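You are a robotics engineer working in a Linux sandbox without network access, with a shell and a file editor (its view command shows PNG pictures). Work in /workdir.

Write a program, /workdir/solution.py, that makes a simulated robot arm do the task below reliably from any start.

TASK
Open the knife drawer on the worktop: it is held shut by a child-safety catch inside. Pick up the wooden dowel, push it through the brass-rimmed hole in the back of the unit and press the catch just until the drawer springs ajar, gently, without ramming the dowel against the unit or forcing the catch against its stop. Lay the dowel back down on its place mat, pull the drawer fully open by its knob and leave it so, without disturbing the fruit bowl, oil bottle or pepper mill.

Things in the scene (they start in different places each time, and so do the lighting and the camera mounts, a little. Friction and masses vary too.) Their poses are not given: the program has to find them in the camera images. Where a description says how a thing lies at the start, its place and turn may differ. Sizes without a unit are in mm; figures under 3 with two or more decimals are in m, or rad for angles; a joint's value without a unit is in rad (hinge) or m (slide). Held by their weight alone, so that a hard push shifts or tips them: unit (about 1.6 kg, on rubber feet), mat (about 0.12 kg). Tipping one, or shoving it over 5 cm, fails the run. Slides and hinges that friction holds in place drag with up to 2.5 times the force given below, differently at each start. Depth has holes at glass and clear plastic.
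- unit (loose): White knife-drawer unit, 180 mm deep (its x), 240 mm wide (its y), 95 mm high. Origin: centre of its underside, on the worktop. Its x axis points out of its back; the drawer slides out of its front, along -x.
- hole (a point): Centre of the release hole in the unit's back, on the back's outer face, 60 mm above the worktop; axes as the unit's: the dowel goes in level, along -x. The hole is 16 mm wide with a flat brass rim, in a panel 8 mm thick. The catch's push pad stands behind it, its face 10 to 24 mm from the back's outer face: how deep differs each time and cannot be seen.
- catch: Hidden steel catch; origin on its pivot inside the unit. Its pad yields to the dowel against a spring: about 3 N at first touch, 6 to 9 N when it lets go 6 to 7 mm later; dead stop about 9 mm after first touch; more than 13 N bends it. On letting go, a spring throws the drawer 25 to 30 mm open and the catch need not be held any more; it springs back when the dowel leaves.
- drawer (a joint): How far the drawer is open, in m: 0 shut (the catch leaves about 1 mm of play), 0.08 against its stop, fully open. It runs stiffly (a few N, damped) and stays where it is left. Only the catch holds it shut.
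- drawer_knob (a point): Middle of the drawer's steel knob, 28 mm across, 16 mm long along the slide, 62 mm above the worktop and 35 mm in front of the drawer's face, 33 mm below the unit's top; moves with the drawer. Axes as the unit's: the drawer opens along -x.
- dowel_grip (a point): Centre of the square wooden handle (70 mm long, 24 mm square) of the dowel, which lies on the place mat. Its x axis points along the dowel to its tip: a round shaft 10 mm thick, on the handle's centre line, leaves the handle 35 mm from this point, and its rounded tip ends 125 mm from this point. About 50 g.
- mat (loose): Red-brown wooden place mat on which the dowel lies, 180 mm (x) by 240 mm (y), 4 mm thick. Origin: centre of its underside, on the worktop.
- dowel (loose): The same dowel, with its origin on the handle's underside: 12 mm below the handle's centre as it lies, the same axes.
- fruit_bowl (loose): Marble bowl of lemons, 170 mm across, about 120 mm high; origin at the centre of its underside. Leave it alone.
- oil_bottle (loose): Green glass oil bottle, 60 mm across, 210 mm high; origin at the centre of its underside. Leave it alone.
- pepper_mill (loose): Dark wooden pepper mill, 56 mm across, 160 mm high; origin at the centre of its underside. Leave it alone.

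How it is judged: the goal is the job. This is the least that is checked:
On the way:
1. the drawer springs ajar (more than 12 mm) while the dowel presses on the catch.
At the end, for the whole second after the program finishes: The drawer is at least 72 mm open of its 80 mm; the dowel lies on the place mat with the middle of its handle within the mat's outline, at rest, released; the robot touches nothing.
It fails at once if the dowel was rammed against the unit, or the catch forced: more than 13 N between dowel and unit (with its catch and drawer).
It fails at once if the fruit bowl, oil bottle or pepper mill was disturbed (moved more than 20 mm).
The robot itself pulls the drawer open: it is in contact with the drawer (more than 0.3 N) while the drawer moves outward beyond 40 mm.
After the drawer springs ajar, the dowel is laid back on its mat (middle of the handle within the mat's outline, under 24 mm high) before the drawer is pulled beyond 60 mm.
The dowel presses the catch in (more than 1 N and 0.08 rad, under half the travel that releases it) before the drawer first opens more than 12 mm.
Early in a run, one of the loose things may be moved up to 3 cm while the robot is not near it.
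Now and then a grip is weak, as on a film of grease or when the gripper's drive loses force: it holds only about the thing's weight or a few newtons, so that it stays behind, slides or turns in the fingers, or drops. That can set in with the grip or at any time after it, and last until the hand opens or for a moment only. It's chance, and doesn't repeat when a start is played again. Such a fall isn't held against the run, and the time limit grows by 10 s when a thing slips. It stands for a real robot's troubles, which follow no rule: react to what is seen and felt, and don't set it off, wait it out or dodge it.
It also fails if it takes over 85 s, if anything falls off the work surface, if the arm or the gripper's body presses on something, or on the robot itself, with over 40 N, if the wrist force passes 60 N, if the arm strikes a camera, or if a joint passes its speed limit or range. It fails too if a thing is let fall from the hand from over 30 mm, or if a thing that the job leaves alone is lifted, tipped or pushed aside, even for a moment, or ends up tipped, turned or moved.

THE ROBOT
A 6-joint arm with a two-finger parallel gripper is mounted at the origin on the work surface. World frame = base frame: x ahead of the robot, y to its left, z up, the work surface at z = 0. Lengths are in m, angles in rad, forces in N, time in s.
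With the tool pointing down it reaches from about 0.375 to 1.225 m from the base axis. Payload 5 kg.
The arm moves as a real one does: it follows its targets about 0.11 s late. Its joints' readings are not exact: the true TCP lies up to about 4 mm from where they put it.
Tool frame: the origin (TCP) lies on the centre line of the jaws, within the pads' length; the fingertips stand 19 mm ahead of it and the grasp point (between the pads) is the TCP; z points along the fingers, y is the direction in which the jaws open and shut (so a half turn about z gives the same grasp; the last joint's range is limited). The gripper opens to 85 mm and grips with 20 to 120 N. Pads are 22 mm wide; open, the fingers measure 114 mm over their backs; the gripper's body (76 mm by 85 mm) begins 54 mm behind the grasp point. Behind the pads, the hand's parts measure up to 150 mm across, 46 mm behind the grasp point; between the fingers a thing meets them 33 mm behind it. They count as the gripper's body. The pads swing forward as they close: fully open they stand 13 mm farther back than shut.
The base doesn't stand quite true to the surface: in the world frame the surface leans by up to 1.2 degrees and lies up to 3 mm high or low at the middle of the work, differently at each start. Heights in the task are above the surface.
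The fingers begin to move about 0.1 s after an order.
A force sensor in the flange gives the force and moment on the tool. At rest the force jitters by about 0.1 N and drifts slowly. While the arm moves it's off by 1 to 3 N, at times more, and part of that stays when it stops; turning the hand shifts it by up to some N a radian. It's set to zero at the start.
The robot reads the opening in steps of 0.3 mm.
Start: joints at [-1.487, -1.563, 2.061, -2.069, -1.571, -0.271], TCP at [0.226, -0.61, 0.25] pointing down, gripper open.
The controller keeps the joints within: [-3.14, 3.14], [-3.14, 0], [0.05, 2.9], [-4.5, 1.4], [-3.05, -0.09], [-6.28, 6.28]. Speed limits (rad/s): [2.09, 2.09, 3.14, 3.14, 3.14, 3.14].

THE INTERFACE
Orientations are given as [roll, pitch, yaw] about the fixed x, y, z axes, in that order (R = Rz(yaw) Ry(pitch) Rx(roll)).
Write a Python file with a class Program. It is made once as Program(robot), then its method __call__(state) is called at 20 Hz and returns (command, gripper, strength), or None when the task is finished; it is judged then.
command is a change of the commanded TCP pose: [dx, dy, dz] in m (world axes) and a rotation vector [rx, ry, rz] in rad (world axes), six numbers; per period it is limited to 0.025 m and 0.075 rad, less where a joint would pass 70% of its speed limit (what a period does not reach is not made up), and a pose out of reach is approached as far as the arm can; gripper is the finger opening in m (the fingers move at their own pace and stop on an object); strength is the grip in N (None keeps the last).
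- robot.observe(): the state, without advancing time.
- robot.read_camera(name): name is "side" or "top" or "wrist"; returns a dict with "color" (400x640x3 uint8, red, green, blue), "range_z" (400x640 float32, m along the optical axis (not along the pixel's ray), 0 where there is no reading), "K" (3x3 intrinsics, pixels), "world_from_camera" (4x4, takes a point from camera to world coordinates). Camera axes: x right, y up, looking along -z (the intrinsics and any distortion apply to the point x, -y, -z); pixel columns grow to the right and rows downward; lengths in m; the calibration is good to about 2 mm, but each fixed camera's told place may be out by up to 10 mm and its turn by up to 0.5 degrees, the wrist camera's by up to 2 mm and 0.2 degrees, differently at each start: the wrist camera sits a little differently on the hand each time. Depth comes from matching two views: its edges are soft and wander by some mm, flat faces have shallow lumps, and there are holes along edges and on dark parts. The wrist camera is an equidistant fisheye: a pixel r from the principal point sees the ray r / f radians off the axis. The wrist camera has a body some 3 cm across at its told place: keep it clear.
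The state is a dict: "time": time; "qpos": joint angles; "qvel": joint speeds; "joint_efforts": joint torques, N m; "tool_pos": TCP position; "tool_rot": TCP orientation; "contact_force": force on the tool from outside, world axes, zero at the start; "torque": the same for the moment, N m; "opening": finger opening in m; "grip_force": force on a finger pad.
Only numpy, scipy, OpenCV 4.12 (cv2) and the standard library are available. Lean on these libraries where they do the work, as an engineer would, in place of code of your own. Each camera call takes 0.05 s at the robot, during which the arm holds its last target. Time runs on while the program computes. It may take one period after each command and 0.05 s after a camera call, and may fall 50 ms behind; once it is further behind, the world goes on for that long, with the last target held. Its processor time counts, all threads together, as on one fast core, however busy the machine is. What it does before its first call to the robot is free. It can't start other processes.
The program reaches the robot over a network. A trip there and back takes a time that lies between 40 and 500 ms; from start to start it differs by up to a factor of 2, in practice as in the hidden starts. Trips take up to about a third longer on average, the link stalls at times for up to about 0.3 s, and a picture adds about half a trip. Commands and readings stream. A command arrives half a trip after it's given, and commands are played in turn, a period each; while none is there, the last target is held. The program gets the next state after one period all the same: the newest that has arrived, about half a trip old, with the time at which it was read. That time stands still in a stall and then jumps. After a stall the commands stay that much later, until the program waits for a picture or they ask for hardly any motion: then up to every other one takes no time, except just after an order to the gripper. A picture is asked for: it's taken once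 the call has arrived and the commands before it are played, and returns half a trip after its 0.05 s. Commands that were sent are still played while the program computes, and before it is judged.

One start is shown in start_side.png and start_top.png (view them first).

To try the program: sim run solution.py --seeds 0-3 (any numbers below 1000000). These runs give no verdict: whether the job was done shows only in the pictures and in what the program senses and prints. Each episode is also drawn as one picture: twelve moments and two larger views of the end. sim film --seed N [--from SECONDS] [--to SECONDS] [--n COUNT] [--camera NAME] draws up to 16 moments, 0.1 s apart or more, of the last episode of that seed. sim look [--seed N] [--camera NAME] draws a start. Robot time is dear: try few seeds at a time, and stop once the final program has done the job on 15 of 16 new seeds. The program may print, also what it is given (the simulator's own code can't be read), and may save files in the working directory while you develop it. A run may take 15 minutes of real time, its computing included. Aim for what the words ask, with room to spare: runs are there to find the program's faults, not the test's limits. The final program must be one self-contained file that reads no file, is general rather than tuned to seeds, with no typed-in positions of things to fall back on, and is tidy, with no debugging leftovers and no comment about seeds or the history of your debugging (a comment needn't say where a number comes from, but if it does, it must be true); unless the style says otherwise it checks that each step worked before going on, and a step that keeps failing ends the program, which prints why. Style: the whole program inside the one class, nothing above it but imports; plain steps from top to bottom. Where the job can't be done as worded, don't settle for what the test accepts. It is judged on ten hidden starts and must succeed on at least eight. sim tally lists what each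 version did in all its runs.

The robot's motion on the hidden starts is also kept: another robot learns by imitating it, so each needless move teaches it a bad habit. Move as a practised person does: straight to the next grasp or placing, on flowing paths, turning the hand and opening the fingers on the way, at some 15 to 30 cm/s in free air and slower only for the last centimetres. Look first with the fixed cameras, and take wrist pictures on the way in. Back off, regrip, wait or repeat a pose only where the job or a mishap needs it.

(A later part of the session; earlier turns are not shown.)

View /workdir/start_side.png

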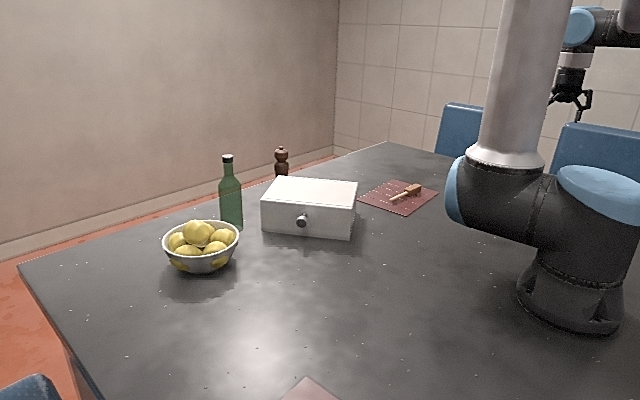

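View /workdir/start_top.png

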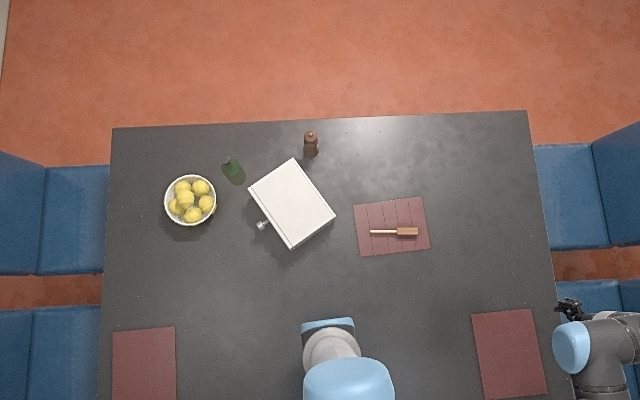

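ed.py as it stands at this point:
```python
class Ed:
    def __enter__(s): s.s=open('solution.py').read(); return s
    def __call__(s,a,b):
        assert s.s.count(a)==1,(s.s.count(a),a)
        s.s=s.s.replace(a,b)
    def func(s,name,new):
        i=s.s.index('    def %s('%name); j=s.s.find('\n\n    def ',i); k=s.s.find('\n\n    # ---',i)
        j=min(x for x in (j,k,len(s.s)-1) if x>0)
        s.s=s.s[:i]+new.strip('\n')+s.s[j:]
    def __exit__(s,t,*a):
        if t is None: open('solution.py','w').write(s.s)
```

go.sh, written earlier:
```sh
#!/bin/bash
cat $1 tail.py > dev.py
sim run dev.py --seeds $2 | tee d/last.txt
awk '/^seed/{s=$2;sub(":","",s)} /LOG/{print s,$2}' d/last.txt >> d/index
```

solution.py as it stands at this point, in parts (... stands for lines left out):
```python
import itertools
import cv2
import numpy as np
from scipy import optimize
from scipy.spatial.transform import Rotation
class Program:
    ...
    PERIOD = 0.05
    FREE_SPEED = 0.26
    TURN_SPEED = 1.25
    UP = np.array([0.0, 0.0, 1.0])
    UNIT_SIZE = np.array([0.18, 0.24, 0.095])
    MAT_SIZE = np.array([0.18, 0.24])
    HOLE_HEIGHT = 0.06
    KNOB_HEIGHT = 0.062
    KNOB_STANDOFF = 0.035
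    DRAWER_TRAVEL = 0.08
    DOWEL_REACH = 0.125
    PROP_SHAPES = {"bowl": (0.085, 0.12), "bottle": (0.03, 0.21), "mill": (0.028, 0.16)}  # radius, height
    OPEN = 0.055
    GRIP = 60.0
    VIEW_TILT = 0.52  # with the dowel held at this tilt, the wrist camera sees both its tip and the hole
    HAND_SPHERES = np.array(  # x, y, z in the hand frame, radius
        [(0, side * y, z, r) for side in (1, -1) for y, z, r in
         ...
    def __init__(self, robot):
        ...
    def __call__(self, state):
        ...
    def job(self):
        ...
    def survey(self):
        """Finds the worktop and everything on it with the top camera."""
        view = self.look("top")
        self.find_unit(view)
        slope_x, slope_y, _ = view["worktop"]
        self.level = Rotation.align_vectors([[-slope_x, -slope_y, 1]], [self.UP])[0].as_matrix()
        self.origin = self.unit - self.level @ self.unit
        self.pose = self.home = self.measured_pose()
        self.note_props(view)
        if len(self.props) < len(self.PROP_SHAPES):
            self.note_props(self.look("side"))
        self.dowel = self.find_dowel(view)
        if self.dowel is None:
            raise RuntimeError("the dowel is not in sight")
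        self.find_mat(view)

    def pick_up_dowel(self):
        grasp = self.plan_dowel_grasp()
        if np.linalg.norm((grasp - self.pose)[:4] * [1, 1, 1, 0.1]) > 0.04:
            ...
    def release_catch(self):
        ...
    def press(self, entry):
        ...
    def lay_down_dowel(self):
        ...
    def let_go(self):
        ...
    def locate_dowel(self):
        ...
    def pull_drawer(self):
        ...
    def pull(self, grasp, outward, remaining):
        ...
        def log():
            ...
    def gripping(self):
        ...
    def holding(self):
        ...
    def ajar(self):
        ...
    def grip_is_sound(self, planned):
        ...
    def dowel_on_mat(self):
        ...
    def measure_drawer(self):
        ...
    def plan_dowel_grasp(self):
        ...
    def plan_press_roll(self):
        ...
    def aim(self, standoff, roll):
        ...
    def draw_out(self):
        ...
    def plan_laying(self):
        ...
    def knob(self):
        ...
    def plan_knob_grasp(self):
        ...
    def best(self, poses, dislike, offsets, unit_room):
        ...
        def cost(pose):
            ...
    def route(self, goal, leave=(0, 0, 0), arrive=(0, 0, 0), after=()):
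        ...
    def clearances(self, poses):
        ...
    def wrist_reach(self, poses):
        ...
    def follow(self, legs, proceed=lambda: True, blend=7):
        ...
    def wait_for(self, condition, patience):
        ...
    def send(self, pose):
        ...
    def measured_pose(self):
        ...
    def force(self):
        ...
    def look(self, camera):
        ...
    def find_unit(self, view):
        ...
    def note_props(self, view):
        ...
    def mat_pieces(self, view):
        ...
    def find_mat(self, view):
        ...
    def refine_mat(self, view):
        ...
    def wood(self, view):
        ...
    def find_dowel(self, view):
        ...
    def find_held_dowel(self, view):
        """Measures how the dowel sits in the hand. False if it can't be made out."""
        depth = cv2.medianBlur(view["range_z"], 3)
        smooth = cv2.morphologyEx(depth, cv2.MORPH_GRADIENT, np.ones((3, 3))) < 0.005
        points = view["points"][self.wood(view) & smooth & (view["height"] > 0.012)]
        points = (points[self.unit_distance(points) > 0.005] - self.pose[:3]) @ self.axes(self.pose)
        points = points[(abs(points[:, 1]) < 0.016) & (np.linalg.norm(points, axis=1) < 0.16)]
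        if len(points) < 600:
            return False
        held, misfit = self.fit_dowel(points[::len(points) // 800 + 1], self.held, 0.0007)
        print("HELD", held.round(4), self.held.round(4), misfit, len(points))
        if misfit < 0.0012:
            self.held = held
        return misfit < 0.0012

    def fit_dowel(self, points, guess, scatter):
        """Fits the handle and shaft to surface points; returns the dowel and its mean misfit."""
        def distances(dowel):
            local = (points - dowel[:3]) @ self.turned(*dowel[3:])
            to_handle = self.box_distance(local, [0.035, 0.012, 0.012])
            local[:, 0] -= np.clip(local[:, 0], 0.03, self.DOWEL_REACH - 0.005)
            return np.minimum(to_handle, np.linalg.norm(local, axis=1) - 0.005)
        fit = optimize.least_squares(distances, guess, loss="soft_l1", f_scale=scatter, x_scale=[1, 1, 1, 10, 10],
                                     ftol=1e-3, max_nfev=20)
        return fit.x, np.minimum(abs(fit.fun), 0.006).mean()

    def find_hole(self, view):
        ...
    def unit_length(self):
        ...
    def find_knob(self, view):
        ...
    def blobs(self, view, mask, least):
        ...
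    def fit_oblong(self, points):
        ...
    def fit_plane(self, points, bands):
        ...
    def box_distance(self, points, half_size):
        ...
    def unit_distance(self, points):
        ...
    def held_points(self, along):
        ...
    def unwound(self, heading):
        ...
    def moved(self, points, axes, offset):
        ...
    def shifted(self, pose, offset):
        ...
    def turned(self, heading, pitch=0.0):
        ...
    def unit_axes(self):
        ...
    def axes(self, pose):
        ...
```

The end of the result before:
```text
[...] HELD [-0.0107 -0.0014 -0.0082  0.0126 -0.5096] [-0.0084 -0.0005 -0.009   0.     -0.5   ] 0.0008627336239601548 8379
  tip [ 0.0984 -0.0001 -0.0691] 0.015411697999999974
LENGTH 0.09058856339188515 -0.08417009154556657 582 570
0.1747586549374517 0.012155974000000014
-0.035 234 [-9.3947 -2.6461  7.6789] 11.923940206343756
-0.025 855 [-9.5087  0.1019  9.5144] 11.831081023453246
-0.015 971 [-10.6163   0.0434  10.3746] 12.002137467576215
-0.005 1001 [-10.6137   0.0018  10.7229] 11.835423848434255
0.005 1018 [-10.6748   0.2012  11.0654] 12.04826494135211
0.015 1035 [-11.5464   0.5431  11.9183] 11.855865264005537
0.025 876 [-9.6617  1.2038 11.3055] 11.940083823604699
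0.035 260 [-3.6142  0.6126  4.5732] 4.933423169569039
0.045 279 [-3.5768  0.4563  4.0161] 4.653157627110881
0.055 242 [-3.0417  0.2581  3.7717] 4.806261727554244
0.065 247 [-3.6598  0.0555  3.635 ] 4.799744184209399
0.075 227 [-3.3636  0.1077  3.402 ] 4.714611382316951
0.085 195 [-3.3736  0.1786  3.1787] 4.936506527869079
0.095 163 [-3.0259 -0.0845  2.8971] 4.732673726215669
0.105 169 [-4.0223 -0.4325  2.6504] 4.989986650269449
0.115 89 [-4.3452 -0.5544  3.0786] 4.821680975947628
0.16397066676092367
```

```bash
cd /workdir; python3 - <<'E'
from ed import Ed
with Ed() as rep:
  rep('''        points = (points[self.unit_distance(points) > 0.005] - self.pose[:3]) @ self.axes(self.pose)
''','''        points = points[self.unit_distance(points) > 0.005]
        points = (points - view["eye"]) @ view["axes"] @ self.camera_axes.T + self.camera_place
''')
  rep("self.held, 0.0007)","self.held, 0.0007, heading_play=0.004)")
  rep("def fit_dowel(self, points, guess, scatter):","def fit_dowel(self, points, guess, scatter, heading_play=0.5):")
  rep('''        fit = optimize.least_squares(distances, guess, loss="soft_l1", f_scale=scatter, x_scale=[1, 1, 1, 10, 10],
                                     ftol=1e-3, max_nfev=20)
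''','''        play = np.array([np.inf, np.inf, np.inf, heading_play, np.inf])
        fit = optimize.least_squares(distances, guess, bounds=(guess - play, guess + play), loss="soft_l1",
                                     f_scale=scatter, x_scale=[1, 1, 1, 10, 10], ftol=1e-4, max_nfev=20)
''')
  rep('''        self.find_mat(view)

''','''        self.find_mat(view)
        view, hand = self.look("wrist"), self.axes(self.pose)
        self.camera_axes, self.camera_place = hand.T @ view["axes"], (view["eye"] - self.pose[:3]) @ hand

''')
  rep('with the top camera."""','with the top camera, and notes where the wrist camera sits."""')
E
./go.sh solution.py 0-2 > /dev/null; grep -v -e PRESS -e PULL d/last.txt; grep  -e PRESS -e PULL -e ^seed d/last.txt | awk '{$1="";printf "%s |", $0} NR%5==0{print ""}'
```

```text
seed 0: ran (40.03 s, 0.06 s of it while the program computed)
  peaks (forces smoothed over 0.04 s; joint_speed as a share of its limit): {'wrist_N': 11.17, 'joint_speed': 0.47}
  printed:
    LOG d/r_1799213985155858185.pkl
    DOWEL [ 0.5408 -0.2382  0.0125  3.4576  0.03  ] [np.float64(0.0020239318641262233), np.float64(0.0030887770999222623)] 251 0.03342254459857941 0.16457700729370117
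    DOWEL [ 0.5348 -0.2327  0.0188  3.458  -0.0045] [np.float64(0.0006656682737704614), np.float64(0.0028457328410853694)] 4246 0.026117466390132904 0.165469691157341
    HOLE [ 0.5909 -0.1044  0.065 ] 0.9135966300964355 0.0 0.0015082778600691916 0.008516947344374621 0.012111651762885027
    HELD [-0.0114 -0.0011 -0.0084  0.0038 -0.5258] [-0.0108 -0.     -0.0088  0.     -0.52  ] 0.0007842128599849159 8115
    HOLE [ 0.591  -0.1047  0.0645] 0.9246722459793091 0.0 0.001550580086198915 0.01276802579153418 -0.0002562043292555868
    HELD [-0.0116 -0.0015 -0.0084  0.0078 -0.5262] [-0.0114 -0.0011 -0.0084  0.0038 -0.5258] 0.000828893669003481 8093
    LENGTH 0.08720171581966024 -0.08660370672651882 542 566
    LENGTH 0.0878019403439345 -0.11133157286024684 570 577
    DRAWER 0.02532809065800226
    HELD [-0.0114 -0.0012 -0.0085  0.0068 -0.5256] [-0.0116 -0.0015 -0.0084  0.0078 -0.5262] 0.0008599000853835184 8160
    DOWEL [ 5.8180e-01 -3.0790e-01  2.0100e-02  1.8499e+00  1.4000e-03] [np.float64(0.0005862146917181048), np.float64(0.002732440248748169)] 9008 0.026326827704906464 0.1570095270872116
    KNOB -0.001454552757454916 [-0.00368915 -0.00202898] 6122 630
    LENGTH 0.08596790570154124 -0.16550744709144666 834 366
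    DRAWER 0.07766993024680882
    Done: the drawer is open and the dowel is on its mat.
seed 1: ran (41.13 s)
  peaks (forces smoothed over 0.04 s; joint_speed as a share of its limit): {'wrist_N': 11.22, 'joint_speed': 0.59}
  printed:
    LOG d/r_1799213985303116915.pkl
    DOWEL [ 0.3987 -0.2761  0.017   3.0529 -0.0322] [np.float64(0.0022339001360192254), np.float64(0.0033084710078256827)] 329 0.03603309765458107 0.16079610586166382
    DOWEL [ 0.4075 -0.2859  0.0212  3.0783 -0.0046] [np.float64(0.0006446258703966458), np.float64(0.002789905093058934)] 4113 0.026486091315746307 0.16393934190273285
    HOLE [0.645  0.111  0.0645] 0.5551761984825134 0.35335689045936397 0.02363036200430661 -0.002577122096772029 0.03358547464909895
    HELD [-0.0117  0.0015 -0.009  -0.004  -0.524 ] [-0.0108  0.     -0.0088  0.     -0.52  ] 0.0006430624182991785 7843
    HOLE [0.6456 0.111  0.064 ] 0.8688448667526245 0.0 0.0019378086828018488 -0.00181135630528171 0.0002954769350645154
    HELD [-0.0121  0.0019 -0.0088 -0.0078 -0.5254] [-0.0117  0.0015 -0.009  -0.004  -0.524 ] 0.0005452123593443978 7698
    HOLE [0.6455 0.1112 0.064 ] 0.8655692934989929 0.0 6.938979127515615e-05 -0.0014450718019267382 -0.0007638665208529547
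    HELD [-0.012   0.0016 -0.0088 -0.0078 -0.5254] [-0.0121  0.0019 -0.0088 -0.0078 -0.5254] 0.0005106708763506506 7670
    LENGTH 0.0902525001592235 -0.08130970908188903 683 787
    LENGTH 0.09196532350088024 -0.10550736311284947 696 829
    DRAWER 0.025910477372617174
    HELD [-0.0118  0.0014 -0.0089 -0.0038 -0.5244] [-0.012   0.0016 -0.0088 -0.0078 -0.5254] 0.0007082283289986691 8011
    DOWEL [ 0.4183 -0.2484  0.0213  2.1257 -0.008 ] [np.float64(0.0006591554298408616), np.float64(0.0027188657432568593)] 9012 0.026715056970715523 0.15892484784126282
    KNOB -0.0008770576168828717 [-0.00364149 -0.00401243] 6132 627
    LENGTH 0.09000634055756132 -0.15951160677891454 1117 177
    DRAWER 0.07795573809536332
    Done: the drawer is open and the dowel is on its mat.
seed 2: ran (46.78 s, 0.05 s of it while the program computed)
  peaks (forces smoothed over 0.04 s; joint_speed as a share of its limit): {'wrist_N': 8.91, 'joint_speed': 0.63}
  printed:
    LOG d/r_1799213985137134927.pkl
    DOWEL [ 0.3877 -0.3885  0.013  -1.3977 -0.0113] [np.float64(0.003510143167558053), np.float64(0.002166581829074329)] 280 0.03398139402270317 0.17421478033065796
    DOWEL [ 0.3827 -0.3857  0.0157 -1.4364 -0.0103] [np.float64(0.0027667719314996633), np.float64(0.0006278099523408607)] 4123 0.026651980355381966 0.16470582783222198
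    HOLE [0.7104 0.0352 0.063 ] 0.9076575636863708 0.0 -0.007202496460583648 0.01407808602729075 -0.005487912849737442
    HELD [-0.0108 -0.0009 -0.0092  0.004  -0.5306] [-0.0108  0.     -0.0088  0.     -0.52  ] 0.0009984421418513195 8397
    HOLE [0.7102 0.0347 0.0625] 0.9197940230369568 0.0 -0.00014203489144232596 0.012769801686138721 -0.00028253068642840914
    HELD [-0.0107 -0.0012 -0.0092  0.008  -0.5306] [-0.0108 -0.0009 -0.0092  0.004  -0.5306] 0.0010111667867446154 8297
    LENGTH 0.08918600033758162 -0.08478799936547646 588 592
    LENGTH 0.08827893696291222 -0.1097722948218101 612 580
    DRAWER 0.024077232081664263
    HELD [-0.0105 -0.0008 -0.0093  0.004  -0.5315] [-0.0107 -0.0012 -0.0092  0.008  -0.5306] 0.0011546746160514695 8477
    DOWEL [ 4.3800e-01 -4.4050e-01  1.7700e-02  2.3093e+00  2.0000e-03] [np.float64(0.0005941206059688423), np.float64(0.002711838019082304)] 8953 0.02605743519961834 0.15787628293037415
    KNOB -0.003640631811476558 [-0.00453582 -0.00258049] 6345 637
    LENGTH 0.08208951146445517 -0.16400155589320844 933 102
    DRAWER 0.07211706765460554
    KNOB -0.009614719741266691 [-0.00455993 -0.00281276] 6276 636
    LENGTH 0.08701555343048001 -0.16335493582264904 916 111
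    DRAWER 0.07639648955007097
    Done: the drawer is open and the dowel is on its mat.
seed 0 drawn, picture: /workdir/pics/film_14_0.png
seed 1 drawn, picture: /workdir/pics/film_14_1.png
seed 2 drawn, picture: /workdir/pics/film_14_2.png
3 run
 0: ran (40.03 s, 0.06 s of it while the program computed) | 7.50 -4.00 -5.64 0.00 None | 7.54 -3.50 -4.88 -0.49 None | 7.59 -3.00 -4.35 -0.19 None | 7.64 -2.50 -4.04 0.44 None |
 7.70 -2.00 -3.61 0.14 None | 7.74 -1.50 -3.24 -0.16 None | 7.79 -1.00 -2.77 -0.25 None | 7.85 -0.50 -2.19 0.18 None | 7.90 -0.00 -1.69 -0.23 None |
 7.94 0.50 -1.28 -0.17 None | 8.00 1.00 -0.70 0.11 None | 8.04 1.50 -0.28 -0.07 None | 8.10 2.00 0.30 -0.17 None | 8.15 2.50 0.81 0.06 None |
 8.19 3.00 1.23 0.05 None | 8.24 3.50 1.72 0.21 None | 8.29 4.00 2.22 0.27 None | 8.35 4.50 2.80 0.70 None | 8.40 5.00 3.30 0.66 None |
 8.45 5.50 3.81 0.07 None | 8.50 6.00 4.30 0.11 None | 8.54 6.50 4.73 0.22 None | 8.59 7.00 5.22 0.14 None | 8.65 7.50 5.81 0.87 None |
 8.70 8.00 6.30 0.29 None | 8.75 8.50 6.80 0.06 None | 8.80 9.00 7.31 0.16 None | 8.85 9.50 7.81 -0.20 None | 8.90 10.00 8.30 0.08 None |
 8.94 10.50 8.72 0.25 None | 9.00 11.00 9.30 0.23 None | 9.05 11.50 9.80 0.46 None | 9.09 12.00 10.23 0.03 None | 9.15 12.50 10.80 0.14 None |
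 9.20 13.00 11.30 0.27 None | 9.25 13.50 11.80 -0.14 None | 9.30 14.00 12.31 0.08 None | 9.35 14.50 12.81 0.09 None | 9.40 15.00 13.31 -0.02 None |
 9.45 15.50 13.81 -0.23 None | 9.45 16.00 13.81 -0.23 None | 9.55 16.50 14.69 3.14 0.01468744690081341 | 9.60 16.65 14.90 3.93 0.01468744690081341 | 9.65 16.80 15.16 4.55 0.01468744690081341 |
 9.69 16.95 15.46 4.27 0.01468744690081341 | 9.74 17.10 15.85 4.31 0.01468744690081341 | 9.80 17.25 16.20 4.41 0.01468744690081341 | 9.85 17.40 16.40 4.67 0.01468744690081341 | 9.89 17.55 16.54 4.90 0.01468744690081341 |
 9.95 17.70 16.72 4.72 0.01468744690081341 | 10.00 17.85 16.87 4.94 0.01468744690081341 | 10.05 18.00 17.02 4.80 0.01468744690081341 | 10.10 18.15 17.16 4.95 0.01468744690081341 | 10.15 18.30 17.32 4.65 0.01468744690081341 |
 10.20 18.45 17.47 4.85 0.01468744690081341 | 10.24 18.60 17.59 4.78 0.01468744690081341 | 10.29 18.75 17.74 5.26 0.01468744690081341 | 10.34 18.90 17.88 5.04 0.01468744690081341 | 10.39 19.05 18.03 4.81 0.01468744690081341 |
 10.45 19.20 18.20 4.72 0.01468744690081341 | 10.50 19.35 18.35 4.81 0.01468744690081341 | 10.55 19.50 18.49 4.83 0.01468744690081341 | 10.60 19.65 18.61 5.06 0.01468744690081341 | 10.65 19.80 18.75 5.07 0.01468744690081341 |
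 10.69 19.95 18.87 5.04 0.01468744690081341 | 10.74 20.10 19.02 5.47 0.01468744690081341 | 10.80 20.25 19.18 5.19 0.01468744690081341 | 10.84 20.40 19.31 5.24 0.01468744690081341 | 10.89 20.55 19.45 5.37 0.01468744690081341 |
 10.95 20.70 19.62 5.26 0.01468744690081341 | 11.00 20.85 19.77 5.32 0.01468744690081341 | 11.05 21.00 19.91 5.29 0.01468744690081341 | 11.10 21.15 20.05 5.82 0.01468744690081341 | 11.14 21.30 20.18 5.52 0.01468744690081341 |
 11.19 21.45 20.33 5.21 0.01468744690081341 | 11.24 21.60 20.51 5.14 0.01468744690081341 | 11.30 21.75 20.67 5.39 0.01468744690081341 | 11.34 21.90 20.79 5.07 0.01468744690081341 | 11.40 22.05 20.96 5.50 0.01468744690081341 |
 11.45 22.20 21.10 5.30 0.01468744690081341 | 11.49 22.35 21.23 5.27 0.01468744690081341 | 11.55 22.49 21.40 5.22 0.01468744690081341 | 11.59 22.49 21.51 5.33 0.01468744690081341 | 11.65 22.49 21.68 5.27 0.01468744690081341 |
 11.70 22.49 21.79 5.67 0.01468744690081341 | 11.75 22.49 21.84 5.95 0.01468744690081341 | 11.80 22.49 21.87 5.56 0.01468744690081341 | 11.84 22.49 21.87 5.78 0.01468744690081341 | 11.90 22.49 21.88 5.70 0.01468744690081341 |
 11.95 22.49 21.88 5.70 0.01468744690081341 | 12.00 22.49 21.87 5.52 0.01468744690081341 | 12.03 22.49 21.88 5.80 0.01468744690081341 | 12.10 22.49 21.88 5.81 0.01468744690081341 | 12.14 22.49 21.87 5.54 0.01468744690081341 |
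 12.20 22.49 21.88 5.58 0.01468744690081341 | 12.24 22.49 21.88 5.58 0.01468744690081341 | 12.30 22.49 21.88 5.39 0.01468744690081341 | 12.34 22.49 21.87 5.84 0.01468744690081341 | 12.39 22.49 21.87 5.67 0.01468744690081341 |
 12.44 22.49 21.88 5.14 0.01468744690081341 | 12.49 22.49 21.88 5.49 0.01468744690081341 | 12.54 22.49 21.87 5.76 0.01468744690081341 | 12.59 22.49 21.87 5.37 0.01468744690081341 | 12.65 22.49 21.87 5.61 0.01468744690081341 |
 12.69 22.49 21.88 5.60 0.01468744690081341 | 12.75 22.49 21.87 5.65 0.01468744690081341 | 12.80 22.49 21.87 5.39 0.01468744690081341 | 12.84 22.49 21.87 5.67 0.01468744690081341 | 12.89 22.49 21.87 5.64 0.01468744690081341 |
 12.94 22.49 21.88 5.55 0.01468744690081341 | 12.99 22.49 21.88 5.67 0.01468744690081341 | 13.04 22.49 21.88 5.41 0.01468744690081341 | 13.10 22.49 21.88 5.58 0.01468744690081341 | 13.14 22.49 21.87 5.61 0.01468744690081341 |
 13.19 22.49 21.88 5.51 0.01468744690081341 | 13.24 22.49 21.87 5.62 0.01468744690081341 | 13.29 22.49 21.87 5.33 0.01468744690081341 | 13.35 22.49 21.87 5.60 0.01468744690081341 | 13.39 22.49 21.88 5.68 0.01468744690081341 |
 13.44 22.49 21.87 5.42 0.01468744690081341 | 13.49 22.49 21.88 5.42 0.01468744690081341 | 13.54 22.49 21.88 5.75 0.01468744690081341 | 13.60 22.49 21.87 5.66 0.01468744690081341 | 13.65 22.49 21.87 5.22 0.01468744690081341 |
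 13.70 22.49 21.88 5.56 0.01468744690081341 | 13.74 22.49 21.88 5.75 0.01468744690081341 | 13.79 22.49 21.87 5.52 0.01468744690081341 | 13.85 22.49 21.87 5.57 0.01468744690081341 | 13.90 22.49 21.88 5.65 0.01468744690081341 |
 13.95 22.49 21.87 5.32 0.01468744690081341 | 13.99 22.49 21.87 5.82 0.01468744690081341 | 14.04 22.49 21.88 5.34 0.01468744690081341 | 14.10 22.49 21.88 5.42 0.01468744690081341 | 14.15 22.49 21.88 5.28 0.01468744690081341 |
 14.20 22.49 21.87 5.51 0.01468744690081341 | 14.25 22.49 21.87 5.50 0.01468744690081341 | 14.29 22.49 21.87 5.28 0.01468744690081341 | 14.33 22.49 21.89 5.55 0.01468744690081341 | 14.40 22.49 21.87 5.65 0.01468744690081341 |
 14.44 22.49 21.88 5.54 0.01468744690081341 | 14.50 22.49 21.88 5.32 0.01468744690081341 | 14.53 22.49 21.88 5.67 0.01468744690081341 | 14.60 22.49 21.88 5.19 0.01468744690081341 | 14.65 22.49 21.88 5.60 0.01468744690081341 |
 14.70 22.49 21.87 5.88 0.01468744690081341 | 14.75 22.49 21.88 5.69 0.01468744690081341 | 14.78 22.49 21.88 5.49 0.01468744690081341 | 14.85 22.49 21.88 5.88 0.01468744690081341 | 14.90 22.49 21.87 5.64 0.01468744690081341 |
 14.95 22.49 21.88 5.55 0.01468744690081341 | 15.00 22.49 21.88 5.63 0.01468744690081341 | 15.04 22.49 21.88 5.49 0.01468744690081341 | 15.09 22.49 21.87 5.48 0.01468744690081341 | 15.15 22.49 21.87 5.47 0.01468744690081341 |
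 15.19 22.49 21.87 5.25 0.01468744690081341 | 15.24 22.49 21.88 5.51 0.01468744690081341 | 15.30 22.49 21.88 5.65 0.01468744690081341 | 15.34 22.49 21.88 5.48 0.01468744690081341 | 15.40 22.49 21.87 5.52 0.01468744690081341 |
 15.45 22.49 21.87 5.46 0.01468744690081341 | 15.49 22.49 21.88 5.62 0.01468744690081341 | 15.55 22.49 21.87 5.88 0.01468744690081341 | 15.60 22.49 21.88 6.05 0.01468744690081341 | 15.64 22.49 21.87 5.72 0.01468744690081341 |
 15.69 22.49 21.87 5.61 0.01468744690081341 | 15.75 22.49 21.88 5.81 0.01468744690081341 | 15.79 22.49 21.88 5.56 0.01468744690081341 | 15.84 22.49 21.88 5.39 0.01468744690081341 | 15.90 22.49 21.89 5.73 0.01468744690081341 |
 15.95 22.49 21.88 5.42 0.01468744690081341 | 16.00 22.49 21.87 5.69 0.01468744690081341 | 16.04 22.49 21.88 5.87 0.01468744690081341 | 16.10 22.49 21.87 5.61 0.01468744690081341 | 16.15 22.49 21.87 5.71 0.01468744690081341 |
 16.20 22.49 21.88 5.70 0.01468744690081341 | 16.25 22.49 21.87 5.61 0.01468744690081341 | 16.30 22.49 21.87 5.85 0.01468744690081341 | 16.35 22.49 21.87 5.43 0.01468744690081341 | 16.40 22.49 21.88 5.62 0.01468744690081341 |
 16.40 22.49 21.88 5.62 0.01468744690081341 | 16.50 22.49 21.88 5.48 0.01468744690081341 | 16.55 22.49 21.88 5.17 0.01468744690081341 | 16.60 22.49 21.86 5.72 0.01468744690081341 | 16.64 22.49 21.87 5.40 0.01468744690081341 |
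 16.69 22.49 21.88 5.21 0.01468744690081341 | 16.74 22.49 21.87 5.83 0.01468744690081341 | 16.80 22.49 21.88 5.61 0.01468744690081341 | 16.85 22.49 21.87 5.23 0.01468744690081341 | 16.90 22.49 21.88 5.36 0.01468744690081341 |
 16.94 22.49 21.88 5.42 0.01468744690081341 | 16.99 22.49 21.88 5.70 0.01468744690081341 | 17.05 22.49 21.87 5.76 0.01468744690081341 | 17.09 22.49 21.88 5.62 0.01468744690081341 | 17.14 22.49 21.87 5.32 0.01468744690081341 |
 17.20 22.49 21.88 5.86 0.01468744690081341 | 17.25 22.49 21.87 5.12 0.01468744690081341 | 17.30 22.49 21.87 5.81 0.01468744690081341 | 17.35 22.49 21.87 5.61 0.01468744690081341 | 17.40 22.49 21.88 5.54 0.01468744690081341 |
 17.45 22.49 21.88 5.40 0.01468744690081341 | 17.50 22.49 21.87 5.60 0.01468744690081341 | 17.54 22.49 21.87 5.68 0.01468744690081341 | 17.59 22.49 21.87 5.30 0.01468744690081341 | 17.64 22.49 21.87 5.74 0.01468744690081341 |
 17.70 22.49 21.87 5.56 0.01468744690081341 | 17.75 22.49 21.88 5.54 0.01468744690081341 | 17.80 22.49 21.87 5.09 0.01468744690081341 | 17.85 22.49 21.87 5.38 0.01468744690081341 | 17.90 22.49 21.88 5.42 0.01468744690081341 |
 17.94 22.49 21.87 5.73 0.01468744690081341 | 17.99 22.49 21.88 5.47 0.01468744690081341 | 18.04 22.49 21.87 5.52 0.01468744690081341 | 18.09 22.49 21.88 5.63 0.01468744690081341 | 18.15 22.49 21.88 5.73 0.01468744690081341 |
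 18.19 22.49 21.88 5.59 0.01468744690081341 | 18.25 22.49 21.88 5.61 0.01468744690081341 | 18.30 22.49 21.88 5.84 0.01468744690081341 | 18.35 22.49 21.86 5.58 0.01468744690081341 | 18.40 22.49 21.87 5.65 0.01468744690081341 |
 18.45 22.49 21.87 5.61 0.01468744690081341 | 18.49 22.49 21.88 5.54 0.01468744690081341 | 18.54 22.49 21.87 5.57 0.01468744690081341 | 18.59 22.49 21.87 5.49 0.01468744690081341 | 18.65 22.49 21.88 5.42 0.01468744690081341 |
< truncated lines 112-277 >
...35731146789 | 15.18 19.52 18.84 5.78 0.01171735731146789 |
 15.24 19.52 18.83 5.77 0.01171735731146789 | 15.29 19.52 18.83 5.81 0.01171735731146789 | 15.34 19.52 18.84 5.81 0.01171735731146789 | 15.39 19.52 18.84 5.65 0.01171735731146789 | 15.44 19.52 18.83 5.76 0.01171735731146789 |
 15.49 19.52 18.84 5.78 0.01171735731146789 | 15.54 19.52 18.82 5.61 0.01171735731146789 | 15.59 19.52 18.83 5.67 0.01171735731146789 | 15.64 19.52 18.84 5.66 0.01171735731146789 | 15.69 19.52 18.84 5.72 0.01171735731146789 |
 15.74 19.52 18.83 5.66 0.01171735731146789 | 15.79 19.52 18.84 5.79 0.01171735731146789 | 15.84 19.52 18.83 5.88 0.01171735731146789 | 15.89 19.52 18.83 5.70 0.01171735731146789 | 15.94 19.52 18.83 5.62 0.01171735731146789 |
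 15.99 19.52 18.83 5.65 0.01171735731146789 | 16.04 19.52 18.83 5.57 0.01171735731146789 | 16.09 19.52 18.84 5.68 0.01171735731146789 | 16.14 19.52 18.83 5.78 0.01171735731146789 | 16.19 19.52 18.84 5.71 0.01171735731146789 |
 16.23 19.52 18.84 5.69 0.01171735731146789 | 16.29 19.52 18.83 5.61 0.01171735731146789 | 16.34 19.52 18.84 5.79 0.01171735731146789 | 16.39 19.52 18.84 5.87 0.01171735731146789 | 16.44 19.52 18.84 5.71 0.01171735731146789 |
 16.49 19.52 18.84 5.62 0.01171735731146789 | 16.54 19.52 18.82 5.67 0.01171735731146789 | 16.59 19.52 18.83 5.87 0.01171735731146789 | 16.64 19.52 18.84 5.83 0.01171735731146789 | 16.69 19.52 18.84 6.15 0.01171735731146789 |
 16.74 19.52 18.84 6.02 0.01171735731146789 | 16.79 19.52 18.84 5.94 0.01171735731146789 | 16.79 19.52 18.84 5.94 0.01171735731146789 | 16.79 19.52 18.84 5.94 0.01171735731146789 | 16.94 19.52 18.84 5.64 0.01171735731146789 |
 16.98 19.52 18.84 5.47 0.01171735731146789 | 17.04 19.52 18.83 5.91 0.01171735731146789 | 17.08 19.52 18.83 5.36 0.01171735731146789 | 17.14 19.52 18.83 5.85 0.01171735731146789 | 17.19 19.52 18.83 5.81 0.01171735731146789 |
 17.24 19.52 18.84 5.68 0.01171735731146789 | 17.29 19.52 18.84 5.60 0.01171735731146789 | 17.34 19.52 18.83 5.73 0.01171735731146789 | 17.39 19.52 18.83 5.76 0.01171735731146789 | 17.43 19.52 18.83 5.79 0.01171735731146789 |
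 17.49 19.52 18.84 5.78 0.01171735731146789 | 17.54 19.52 18.83 5.83 0.01171735731146789 | 17.58 19.52 18.83 5.75 0.01171735731146789 | 17.64 19.52 18.83 5.65 0.01171735731146789 | 17.69 19.52 18.85 5.73 0.01171735731146789 |
 17.74 19.52 18.83 6.04 0.01171735731146789 | 17.79 19.52 18.84 5.77 0.01171735731146789 | 17.84 19.52 18.83 5.56 0.01171735731146789 | 17.89 19.52 18.83 5.45 0.01171735731146789 | 17.94 19.52 18.84 5.68 0.01171735731146789 |
 17.99 19.52 18.84 5.51 0.01171735731146789 | 18.04 19.52 18.84 5.64 0.01171735731146789 | 18.09 19.52 18.84 6.02 0.01171735731146789 | 18.14 19.52 18.84 5.61 0.01171735731146789 | 18.19 19.52 18.83 6.08 0.01171735731146789 |
 18.24 19.52 18.84 5.61 0.01171735731146789 | 18.29 19.52 18.83 5.77 0.01171735731146789 | 18.34 19.52 18.84 5.79 0.01171735731146789 | 18.39 19.52 18.84 5.33 0.01171735731146789 | 18.44 19.52 18.84 5.94 0.01171735731146789 |
 18.49 19.52 18.84 5.71 0.01171735731146789 | 18.53 19.52 18.83 5.78 0.01171735731146789 | 18.59 19.52 18.84 5.77 0.01171735731146789 | 18.64 19.52 18.83 5.57 0.01171735731146789 | 18.68 19.52 18.84 5.88 0.01171735731146789 |
 18.73 19.52 18.83 5.71 0.01171735731146789 | 18.78 19.52 18.83 5.80 0.01171735731146789 | 18.84 19.52 18.83 5.90 0.01171735731146789 | 18.89 19.52 18.84 5.51 0.01171735731146789 | 18.93 19.52 18.84 5.94 0.01171735731146789 |
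 18.97 19.52 18.83 5.60 0.01171735731146789 | 18.97 19.52 18.83 5.60 0.01171735731146789 | 18.97 19.52 18.83 5.60 0.01171735731146789 | 19.14 19.52 18.84 5.71 0.01171735731146789 | 19.19 19.52 18.84 5.75 0.01171735731146789 |
 19.24 19.52 18.83 5.81 0.01171735731146789 | 19.28 19.52 18.84 5.21 0.01171735731146789 | 19.33 19.52 18.84 5.80 0.01171735731146789 | 19.39 19.52 18.84 5.65 0.01171735731146789 | 19.44 19.52 18.84 6.22 0.01171735731146789 |
 19.48 19.52 18.83 5.33 0.01171735731146789 | 19.54 19.52 18.83 5.47 0.01171735731146789 | 19.59 19.52 18.83 5.57 0.01171735731146789 | 19.64 19.52 18.84 5.55 0.01171735731146789 | 19.69 19.52 18.84 5.74 0.01171735731146789 |
 19.74 19.52 18.84 5.56 0.01171735731146789 | 19.79 19.52 18.84 5.46 0.01171735731146789 | 19.83 19.52 18.84 5.50 0.01171735731146789 | 19.89 19.52 18.83 5.64 0.01171735731146789 | 19.94 19.52 18.83 5.32 0.01171735731146789 |
 19.99 19.52 18.83 5.57 0.01171735731146789 | 20.04 19.52 18.84 5.75 0.01171735731146789 | 20.09 19.52 18.83 5.61 0.01171735731146789 | 20.14 19.52 18.84 5.79 0.01171735731146789 | 20.18 19.52 18.83 5.20 0.01171735731146789 |
 20.24 19.52 18.84 5.57 0.01171735731146789 | 20.29 19.52 18.83 5.70 0.01171735731146789 | 20.34 19.52 18.83 5.97 0.01171735731146789 | 20.39 19.52 18.83 5.39 0.01171735731146789 | 20.44 19.52 18.83 5.62 0.01171735731146789 |
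 20.49 19.52 18.84 5.57 0.01171735731146789 | 20.54 19.52 18.84 5.99 0.01171735731146789 | 20.59 19.52 18.83 5.95 0.01171735731146789 | 20.64 19.52 18.83 5.86 0.01171735731146789 | 20.69 19.52 18.83 5.49 0.01171735731146789 |
 20.74 19.52 18.83 5.58 0.01171735731146789 | 20.79 19.52 18.84 5.41 0.01171735731146789 | 20.83 19.52 18.84 5.80 0.01171735731146789 | 20.89 19.52 18.84 5.50 0.01171735731146789 | 20.94 19.52 18.83 5.51 0.01171735731146789 |
 20.99 19.52 18.83 5.63 0.01171735731146789 | 21.04 19.52 18.84 5.48 0.01171735731146789 | 21.09 19.52 18.84 5.32 0.01171735731146789 | 21.13 19.52 18.84 5.60 0.01171735731146789 | 21.19 19.52 18.83 5.74 0.01171735731146789 |
 21.24 19.52 18.84 5.56 0.01171735731146789 | 21.29 19.52 18.84 5.79 0.01171735731146789 | 21.34 19.52 18.84 5.75 0.01171735731146789 | 21.39 19.52 18.84 5.52 0.01171735731146789 | 21.44 19.52 18.83 5.76 0.01171735731146789 |
 21.49 19.52 18.84 5.78 0.01171735731146789 | 21.54 19.52 18.83 5.62 0.01171735731146789 | 21.58 19.52 18.84 5.47 0.01171735731146789 | 21.63 19.52 18.83 5.72 0.01171735731146789 | 21.69 19.52 18.84 5.61 0.01171735731146789 |
 21.74 19.52 18.84 5.73 0.01171735731146789 | 21.78 19.52 18.84 5.55 0.01171735731146789 | 21.84 19.52 18.84 5.97 0.01171735731146789 | 21.89 19.52 18.84 5.63 0.01171735731146789 | 21.94 19.52 18.84 5.67 0.01171735731146789 |
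 21.99 19.52 18.83 5.72 0.01171735731146789 | 22.04 19.52 18.84 5.65 0.01171735731146789 | 22.09 19.52 18.84 6.10 0.01171735731146789 | 22.14 19.52 18.84 5.38 0.01171735731146789 | 22.19 19.52 18.82 5.52 0.01171735731146789 |
 22.24 19.52 18.83 5.95 0.01171735731146789 | 22.29 19.52 18.84 5.44 0.01171735731146789 | 22.34 19.52 18.84 6.05 0.01171735731146789 | 22.39 19.52 18.84 5.77 0.01171735731146789 | 22.44 19.52 18.83 6.06 0.01171735731146789 |
 22.49 19.52 18.83 5.69 0.01171735731146789 | 22.54 19.52 18.84 5.98 0.01171735731146789 | 22.58 19.52 18.84 5.66 0.01171735731146789 | 22.64 19.52 18.83 5.59 0.01171735731146789 | 22.69 19.52 18.83 6.10 0.01171735731146789 |
 22.74 19.52 18.83 5.76 0.01171735731146789 | 22.78 19.52 18.83 5.46 0.01171735731146789 | 22.83 19.52 18.83 5.30 0.01171735731146789 | 22.89 19.52 18.83 5.98 0.01171735731146789 | 22.93 19.52 18.83 5.82 0.01171735731146789 |
 22.99 19.52 18.83 5.65 0.01171735731146789 | 23.04 19.52 18.84 5.60 0.01171735731146789 | 23.09 19.52 18.84 5.85 0.01171735731146789 | 23.14 19.52 18.83 5.54 0.01171735731146789 | 23.19 19.52 18.84 5.72 0.01171735731146789 |
 23.24 19.52 18.83 5.45 0.01171735731146789 | 23.29 19.52 18.84 5.83 0.01171735731146789 | 23.34 19.52 18.84 5.78 0.01171735731146789 | 23.38 19.52 18.83 5.74 0.01171735731146789 | 23.44 19.52 18.84 5.60 0.01171735731146789 |
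 23.49 19.52 18.83 5.76 0.01171735731146789 | 23.54 19.52 18.83 5.68 0.01171735731146789 | 23.58 19.52 18.84 6.02 0.01171735731146789 | 23.64 19.52 18.83 5.76 0.01171735731146789 | 23.68 19.52 18.84 5.73 0.01171735731146789 |
 23.74 19.52 18.83 5.40 0.01171735731146789 | 23.79 19.52 18.83 5.38 0.01171735731146789 | 23.84 19.52 18.83 5.69 0.01171735731146789 | 23.89 19.52 18.84 5.77 0.01171735731146789 | 23.93 19.52 18.84 5.69 0.01171735731146789 |
 23.99 19.52 18.83 5.58 0.01171735731146789 | 24.04 19.52 18.83 5.46 0.01171735731146789 | 24.09 19.52 18.83 5.34 0.01171735731146789 | 24.14 19.52 18.84 5.65 0.01171735731146789 | 24.19 19.52 18.84 5.84 0.01171735731146789 |
 24.24 19.52 18.84 5.53 0.01171735731146789 | 24.24 19.52 18.84 5.53 0.01171735731146789 | 24.34 19.52 18.84 5.76 0.01171735731146789 | 24.39 19.52 18.84 5.80 0.01171735731146789 | 24.44 19.52 18.83 5.83 0.01171735731146789 |
 24.49 19.52 18.83 5.85 0.01171735731146789 | 24.54 19.52 18.84 5.54 0.01171735731146789 | 24.59 19.52 18.84 5.91 0.01171735731146789 | 24.64 19.52 18.83 5.67 0.01171735731146789 | 24.69 19.52 18.83 5.76 0.01171735731146789 |
 24.74 19.52 18.85 5.65 0.01171735731146789 | 24.78 19.52 18.84 5.79 0.01171735731146789 | 24.84 19.52 18.84 5.58 0.01171735731146789 | 24.89 19.52 18.83 6.20 0.01171735731146789 | 24.93 19.52 18.83 5.58 0.01171735731146789 |
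 24.99 19.52 18.84 5.32 0.01171735731146789 | 25.04 19.52 18.84 5.48 0.01171735731146789 | 25.06 19.52 18.83 5.79 0.01171735731146789 | 25.06 19.52 18.83 5.79 0.01171735731146789 | 25.19 19.52 18.83 5.50 0.01171735731146789 |
 25.24 19.52 18.84 5.75 0.01171735731146789 | 25.29 19.52 18.84 5.65 0.01171735731146789 | 25.34 19.52 18.84 5.95 0.01171735731146789 | 25.39 19.52 18.83 5.56 0.01171735731146789 | 25.44 19.52 18.84 5.48 0.01171735731146789 |
 25.49 19.52 18.84 5.84 0.01171735731146789 | 25.54 19.52 18.84 5.61 0.01171735731146789 | 25.59 19.52 18.83 5.58 0.01171735731146789 | 25.64 19.52 18.84 5.53 0.01171735731146789 | 25.69 19.52 18.83 5.84 0.01171735731146789 |
 25.74 19.52 18.84 5.53 0.01171735731146789 | 25.79 19.52 18.85 5.42 0.01171735731146789 | 25.84 19.52 18.84 5.63 0.01171735731146789 | 25.88 19.52 18.84 5.81 0.01171735731146789 | 25.93 19.52 18.83 5.87 0.01171735731146789 |
 25.99 19.52 18.85 5.95 0.01171735731146789 | 26.04 19.52 18.84 5.64 0.01171735731146789 | 26.09 19.52 18.84 5.85 0.01171735731146789 | 26.14 19.52 18.83 5.48 0.01171735731146789 | 26.19 19.52 18.83 5.94 0.01171735731146789 |
 26.24 19.52 18.84 5.95 0.01171735731146789 | 26.29 19.52 18.83 5.59 0.01171735731146789 | 26.33 19.52 18.83 5.36 0.01171735731146789 | 26.37 19.52 18.83 5.73 0.01171735731146789 | 26.37 19.52 18.83 5.73 0.01171735731146789 |
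 26.37 19.52 18.83 5.73 0.01171735731146789 | 26.54 19.52 18.83 5.52 0.01171735731146789 | 26.58 19.52 18.83 5.72 0.01171735731146789 | 26.64 19.52 18.83 6.06 0.01171735731146789 | 26.68 19.52 18.83 5.72 0.01171735731146789 |
 26.73 19.52 18.84 5.88 0.01171735731146789 | 26.79 19.52 18.84 5.64 0.01171735731146789 | 26.84 19.52 18.83 6.10 0.01171735731146789 | 26.89 19.52 18.84 5.72 0.01171735731146789 | 26.94 19.52 18.85 5.63 0.01171735731146789 |
 26.99 19.52 18.83 5.35 0.01171735731146789 | 27.03 19.52 18.84 5.48 0.01171735731146789 | 27.09 19.52 18.83 5.94 0.01171735731146789 | 27.14 19.52 18.84 5.65 0.01171735731146789 | 27.19 19.52 18.83 5.89 0.01171735731146789 |
 27.23 19.52 18.84 5.65 0.01171735731146789 | 27.29 19.52 18.83 5.65 0.01171735731146789 | 27.33 19.52 18.83 5.81 0.01171735731146789 | 27.38 19.52 18.83 5.68 0.01171735731146789 | 27.44 19.52 18.84 5.76 0.01171735731146789 |
 27.49 19.52 18.84 5.85 0.01171735731146789 | 27.54 19.52 18.84 5.64 0.01171735731146789 | 27.59 19.52 18.83 5.61 0.01171735731146789 | 37.19 -0.1 0.00 0.05228213610685918 | 37.23 -0.1 -1.07 0.05228213610685918 |
 37.29 -0.1 -0.57 0.05228213610685918 | 37.34 -0.1 -0.03 0.05228213610685918 | 37.39 -0.0 1.72 0.05228213610685918 | 37.44 0.4 2.20 0.05228213610685918 | 37.49 1.4 3.14 0.05228213610685918 |
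 37.54 2.9 2.56 0.05228213610685918 | 37.59 5.1 4.05 0.05228213610685918 | 37.59 5.1 4.05 0.05228213610685918 | 37.59 5.1 4.05 0.05228213610685918 | 37.59 5.1 4.05 0.05228213610685918 |
 37.59 5.1 4.05 0.05228213610685918 | 37.84 14.5 2.29 0.05228213610685918 | 37.89 14.9 3.54 0.05228213610685918 | 37.94 16.2 3.47 0.05228213610685918 | 37.99 18.5 3.34 0.05228213610685918 |
 38.04 21.2 3.43 0.05228213610685918 | 38.09 24.1 3.03 0.05228213610685918 | 38.14 27.0 3.22 0.05228213610685918 | 38.19 30.0 2.79 0.05228213610685918 | 38.24 33.0 2.71 0.05228213610685918 |
 38.29 35.9 2.34 0.05228213610685918 | 38.33 38.2 2.22 0.05228213610685918 | 38.39 40.9 2.33 0.05228213610685918 | 38.43 42.5 2.76 0.05228213610685918 | 38.49 44.1 2.42 0.05228213610685918 |
 38.54 45.0 1.71 0.05228213610685918 | 38.59 45.7 2.19 0.05228213610685918 | 38.64 46.3 1.81 0.05228213610685918 | 38.69 46.8 2.14 0.05228213610685918 | 38.74 47.4 1.90 0.05228213610685918 |
 38.79 47.9 1.87 0.05228213610685918 | 38.84 48.4 1.84 0.05228213610685918 | 38.89 48.9 2.10 0.05228213610685918 | 38.94 49.4 2.40 0.05228213610685918 | 38.99 49.9 2.14 0.05228213610685918 |
 39.04 50.4 2.13 0.05228213610685918 | 39.09 50.9 2.25 0.05228213610685918 | 39.14 51.4 1.93 0.05228213610685918 | 39.19 51.9 1.96 0.05228213610685918 | 39.24 52.4 2.10 0.05228213610685918 |
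 39.29 52.8 2.31 0.05228213610685918 | 39.34 53.3 2.28 0.05228213610685918 | 39.39 53.7 1.63 0.05228213610685918 | 39.44 54.0 2.47 0.05228213610685918 | 39.49 54.1 1.71 0.05228213610685918 |
 39.54 54.2 1.81 0.05228213610685918 | 39.59 54.2 2.18 0.05228213610685918 | 42.34 0.0 0.00 -0.0017317873958722363 | 42.39 0.0 0.37 -0.0017317873958722363 | 42.44 -0.0 0.25 -0.0017317873958722363 |
 42.49 -0.1 -0.35 -0.0017317873958722363 | 42.54 -0.2 -0.74 -0.0017317873958722363 | 42.59 -0.6 -0.81 -0.0017317873958722363 | 42.64 -1.6 -0.62 -0.0017317873958722363 | 42.69 -3.0 -0.93 -0.0017317873958722363 |
 42.74 -4.7 -1.81 -0.0017317873958722363 | 42.79 -6.3 -0.96 -0.0017317873958722363 | 42.84 -7.5 -0.48 -0.0017317873958722363 | 42.89 -8.1 0.13 -0.0017317873958722363 | 42.93 -8.2 -0.15 -0.0017317873958722363 |
 42.99 -7.9 2.76 -0.0017317873958722363 | 43.04 -7.6 2.66 -0.0017317873958722363 | 43.09 -7.2 2.94 -0.0017317873958722363 | 43.14 -6.7 3.20 -0.0017317873958722363 | 43.19 -6.2 3.43 -0.0017317873958722363 |
 43.24 -5.7 2.97 -0.0017317873958722363 | 43.29 -5.2 3.18 -0.0017317873958722363 | 43.34 -4.7 2.81 -0.0017317873958722363 | 43.39 -4.2 3.61 -0.0017317873958722363 | 43.44 -3.7 2.87 -0.0017317873958722363 |
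 43.49 -3.2 3.20 -0.0017317873958722363 | 43.54 -2.7 3.42 -0.0017317873958722363 | 43.59 -2.2 3.34 -0.0017317873958722363 | 43.64 -1.7 3.40 -0.0017317873958722363 | 43.68 -1.3 3.07 -0.0017317873958722363 |
 43.74 -0.8 3.13 -0.0017317873958722363 | 43.79 -0.4 3.66 -0.0017317873958722363 | 43.80 -0.4 3.14 -0.0017317873958722363 | 43.80 -0.4 3.14 -0.0017317873958722363 | 43.80 -0.4 3.14 -0.0017317873958722363 |
 43.99 0.1 3.42 -0.0017317873958722363 | 44.03 0.1 3.31 -0.0017317873958722363 | 44.09 0.1 3.84 -0.0017317873958722363 | 44.14 0.1 3.32 -0.0017317873958722363 | 44.19 0.1 3.17 -0.0017317873958722363 |
 0 drawn, picture: /workdir/pics/film_14_0.png | 1 drawn, picture: /workdir/pics/film_14_1.png | 2 drawn, picture: /workdir/pics/film_14_2.png |
```

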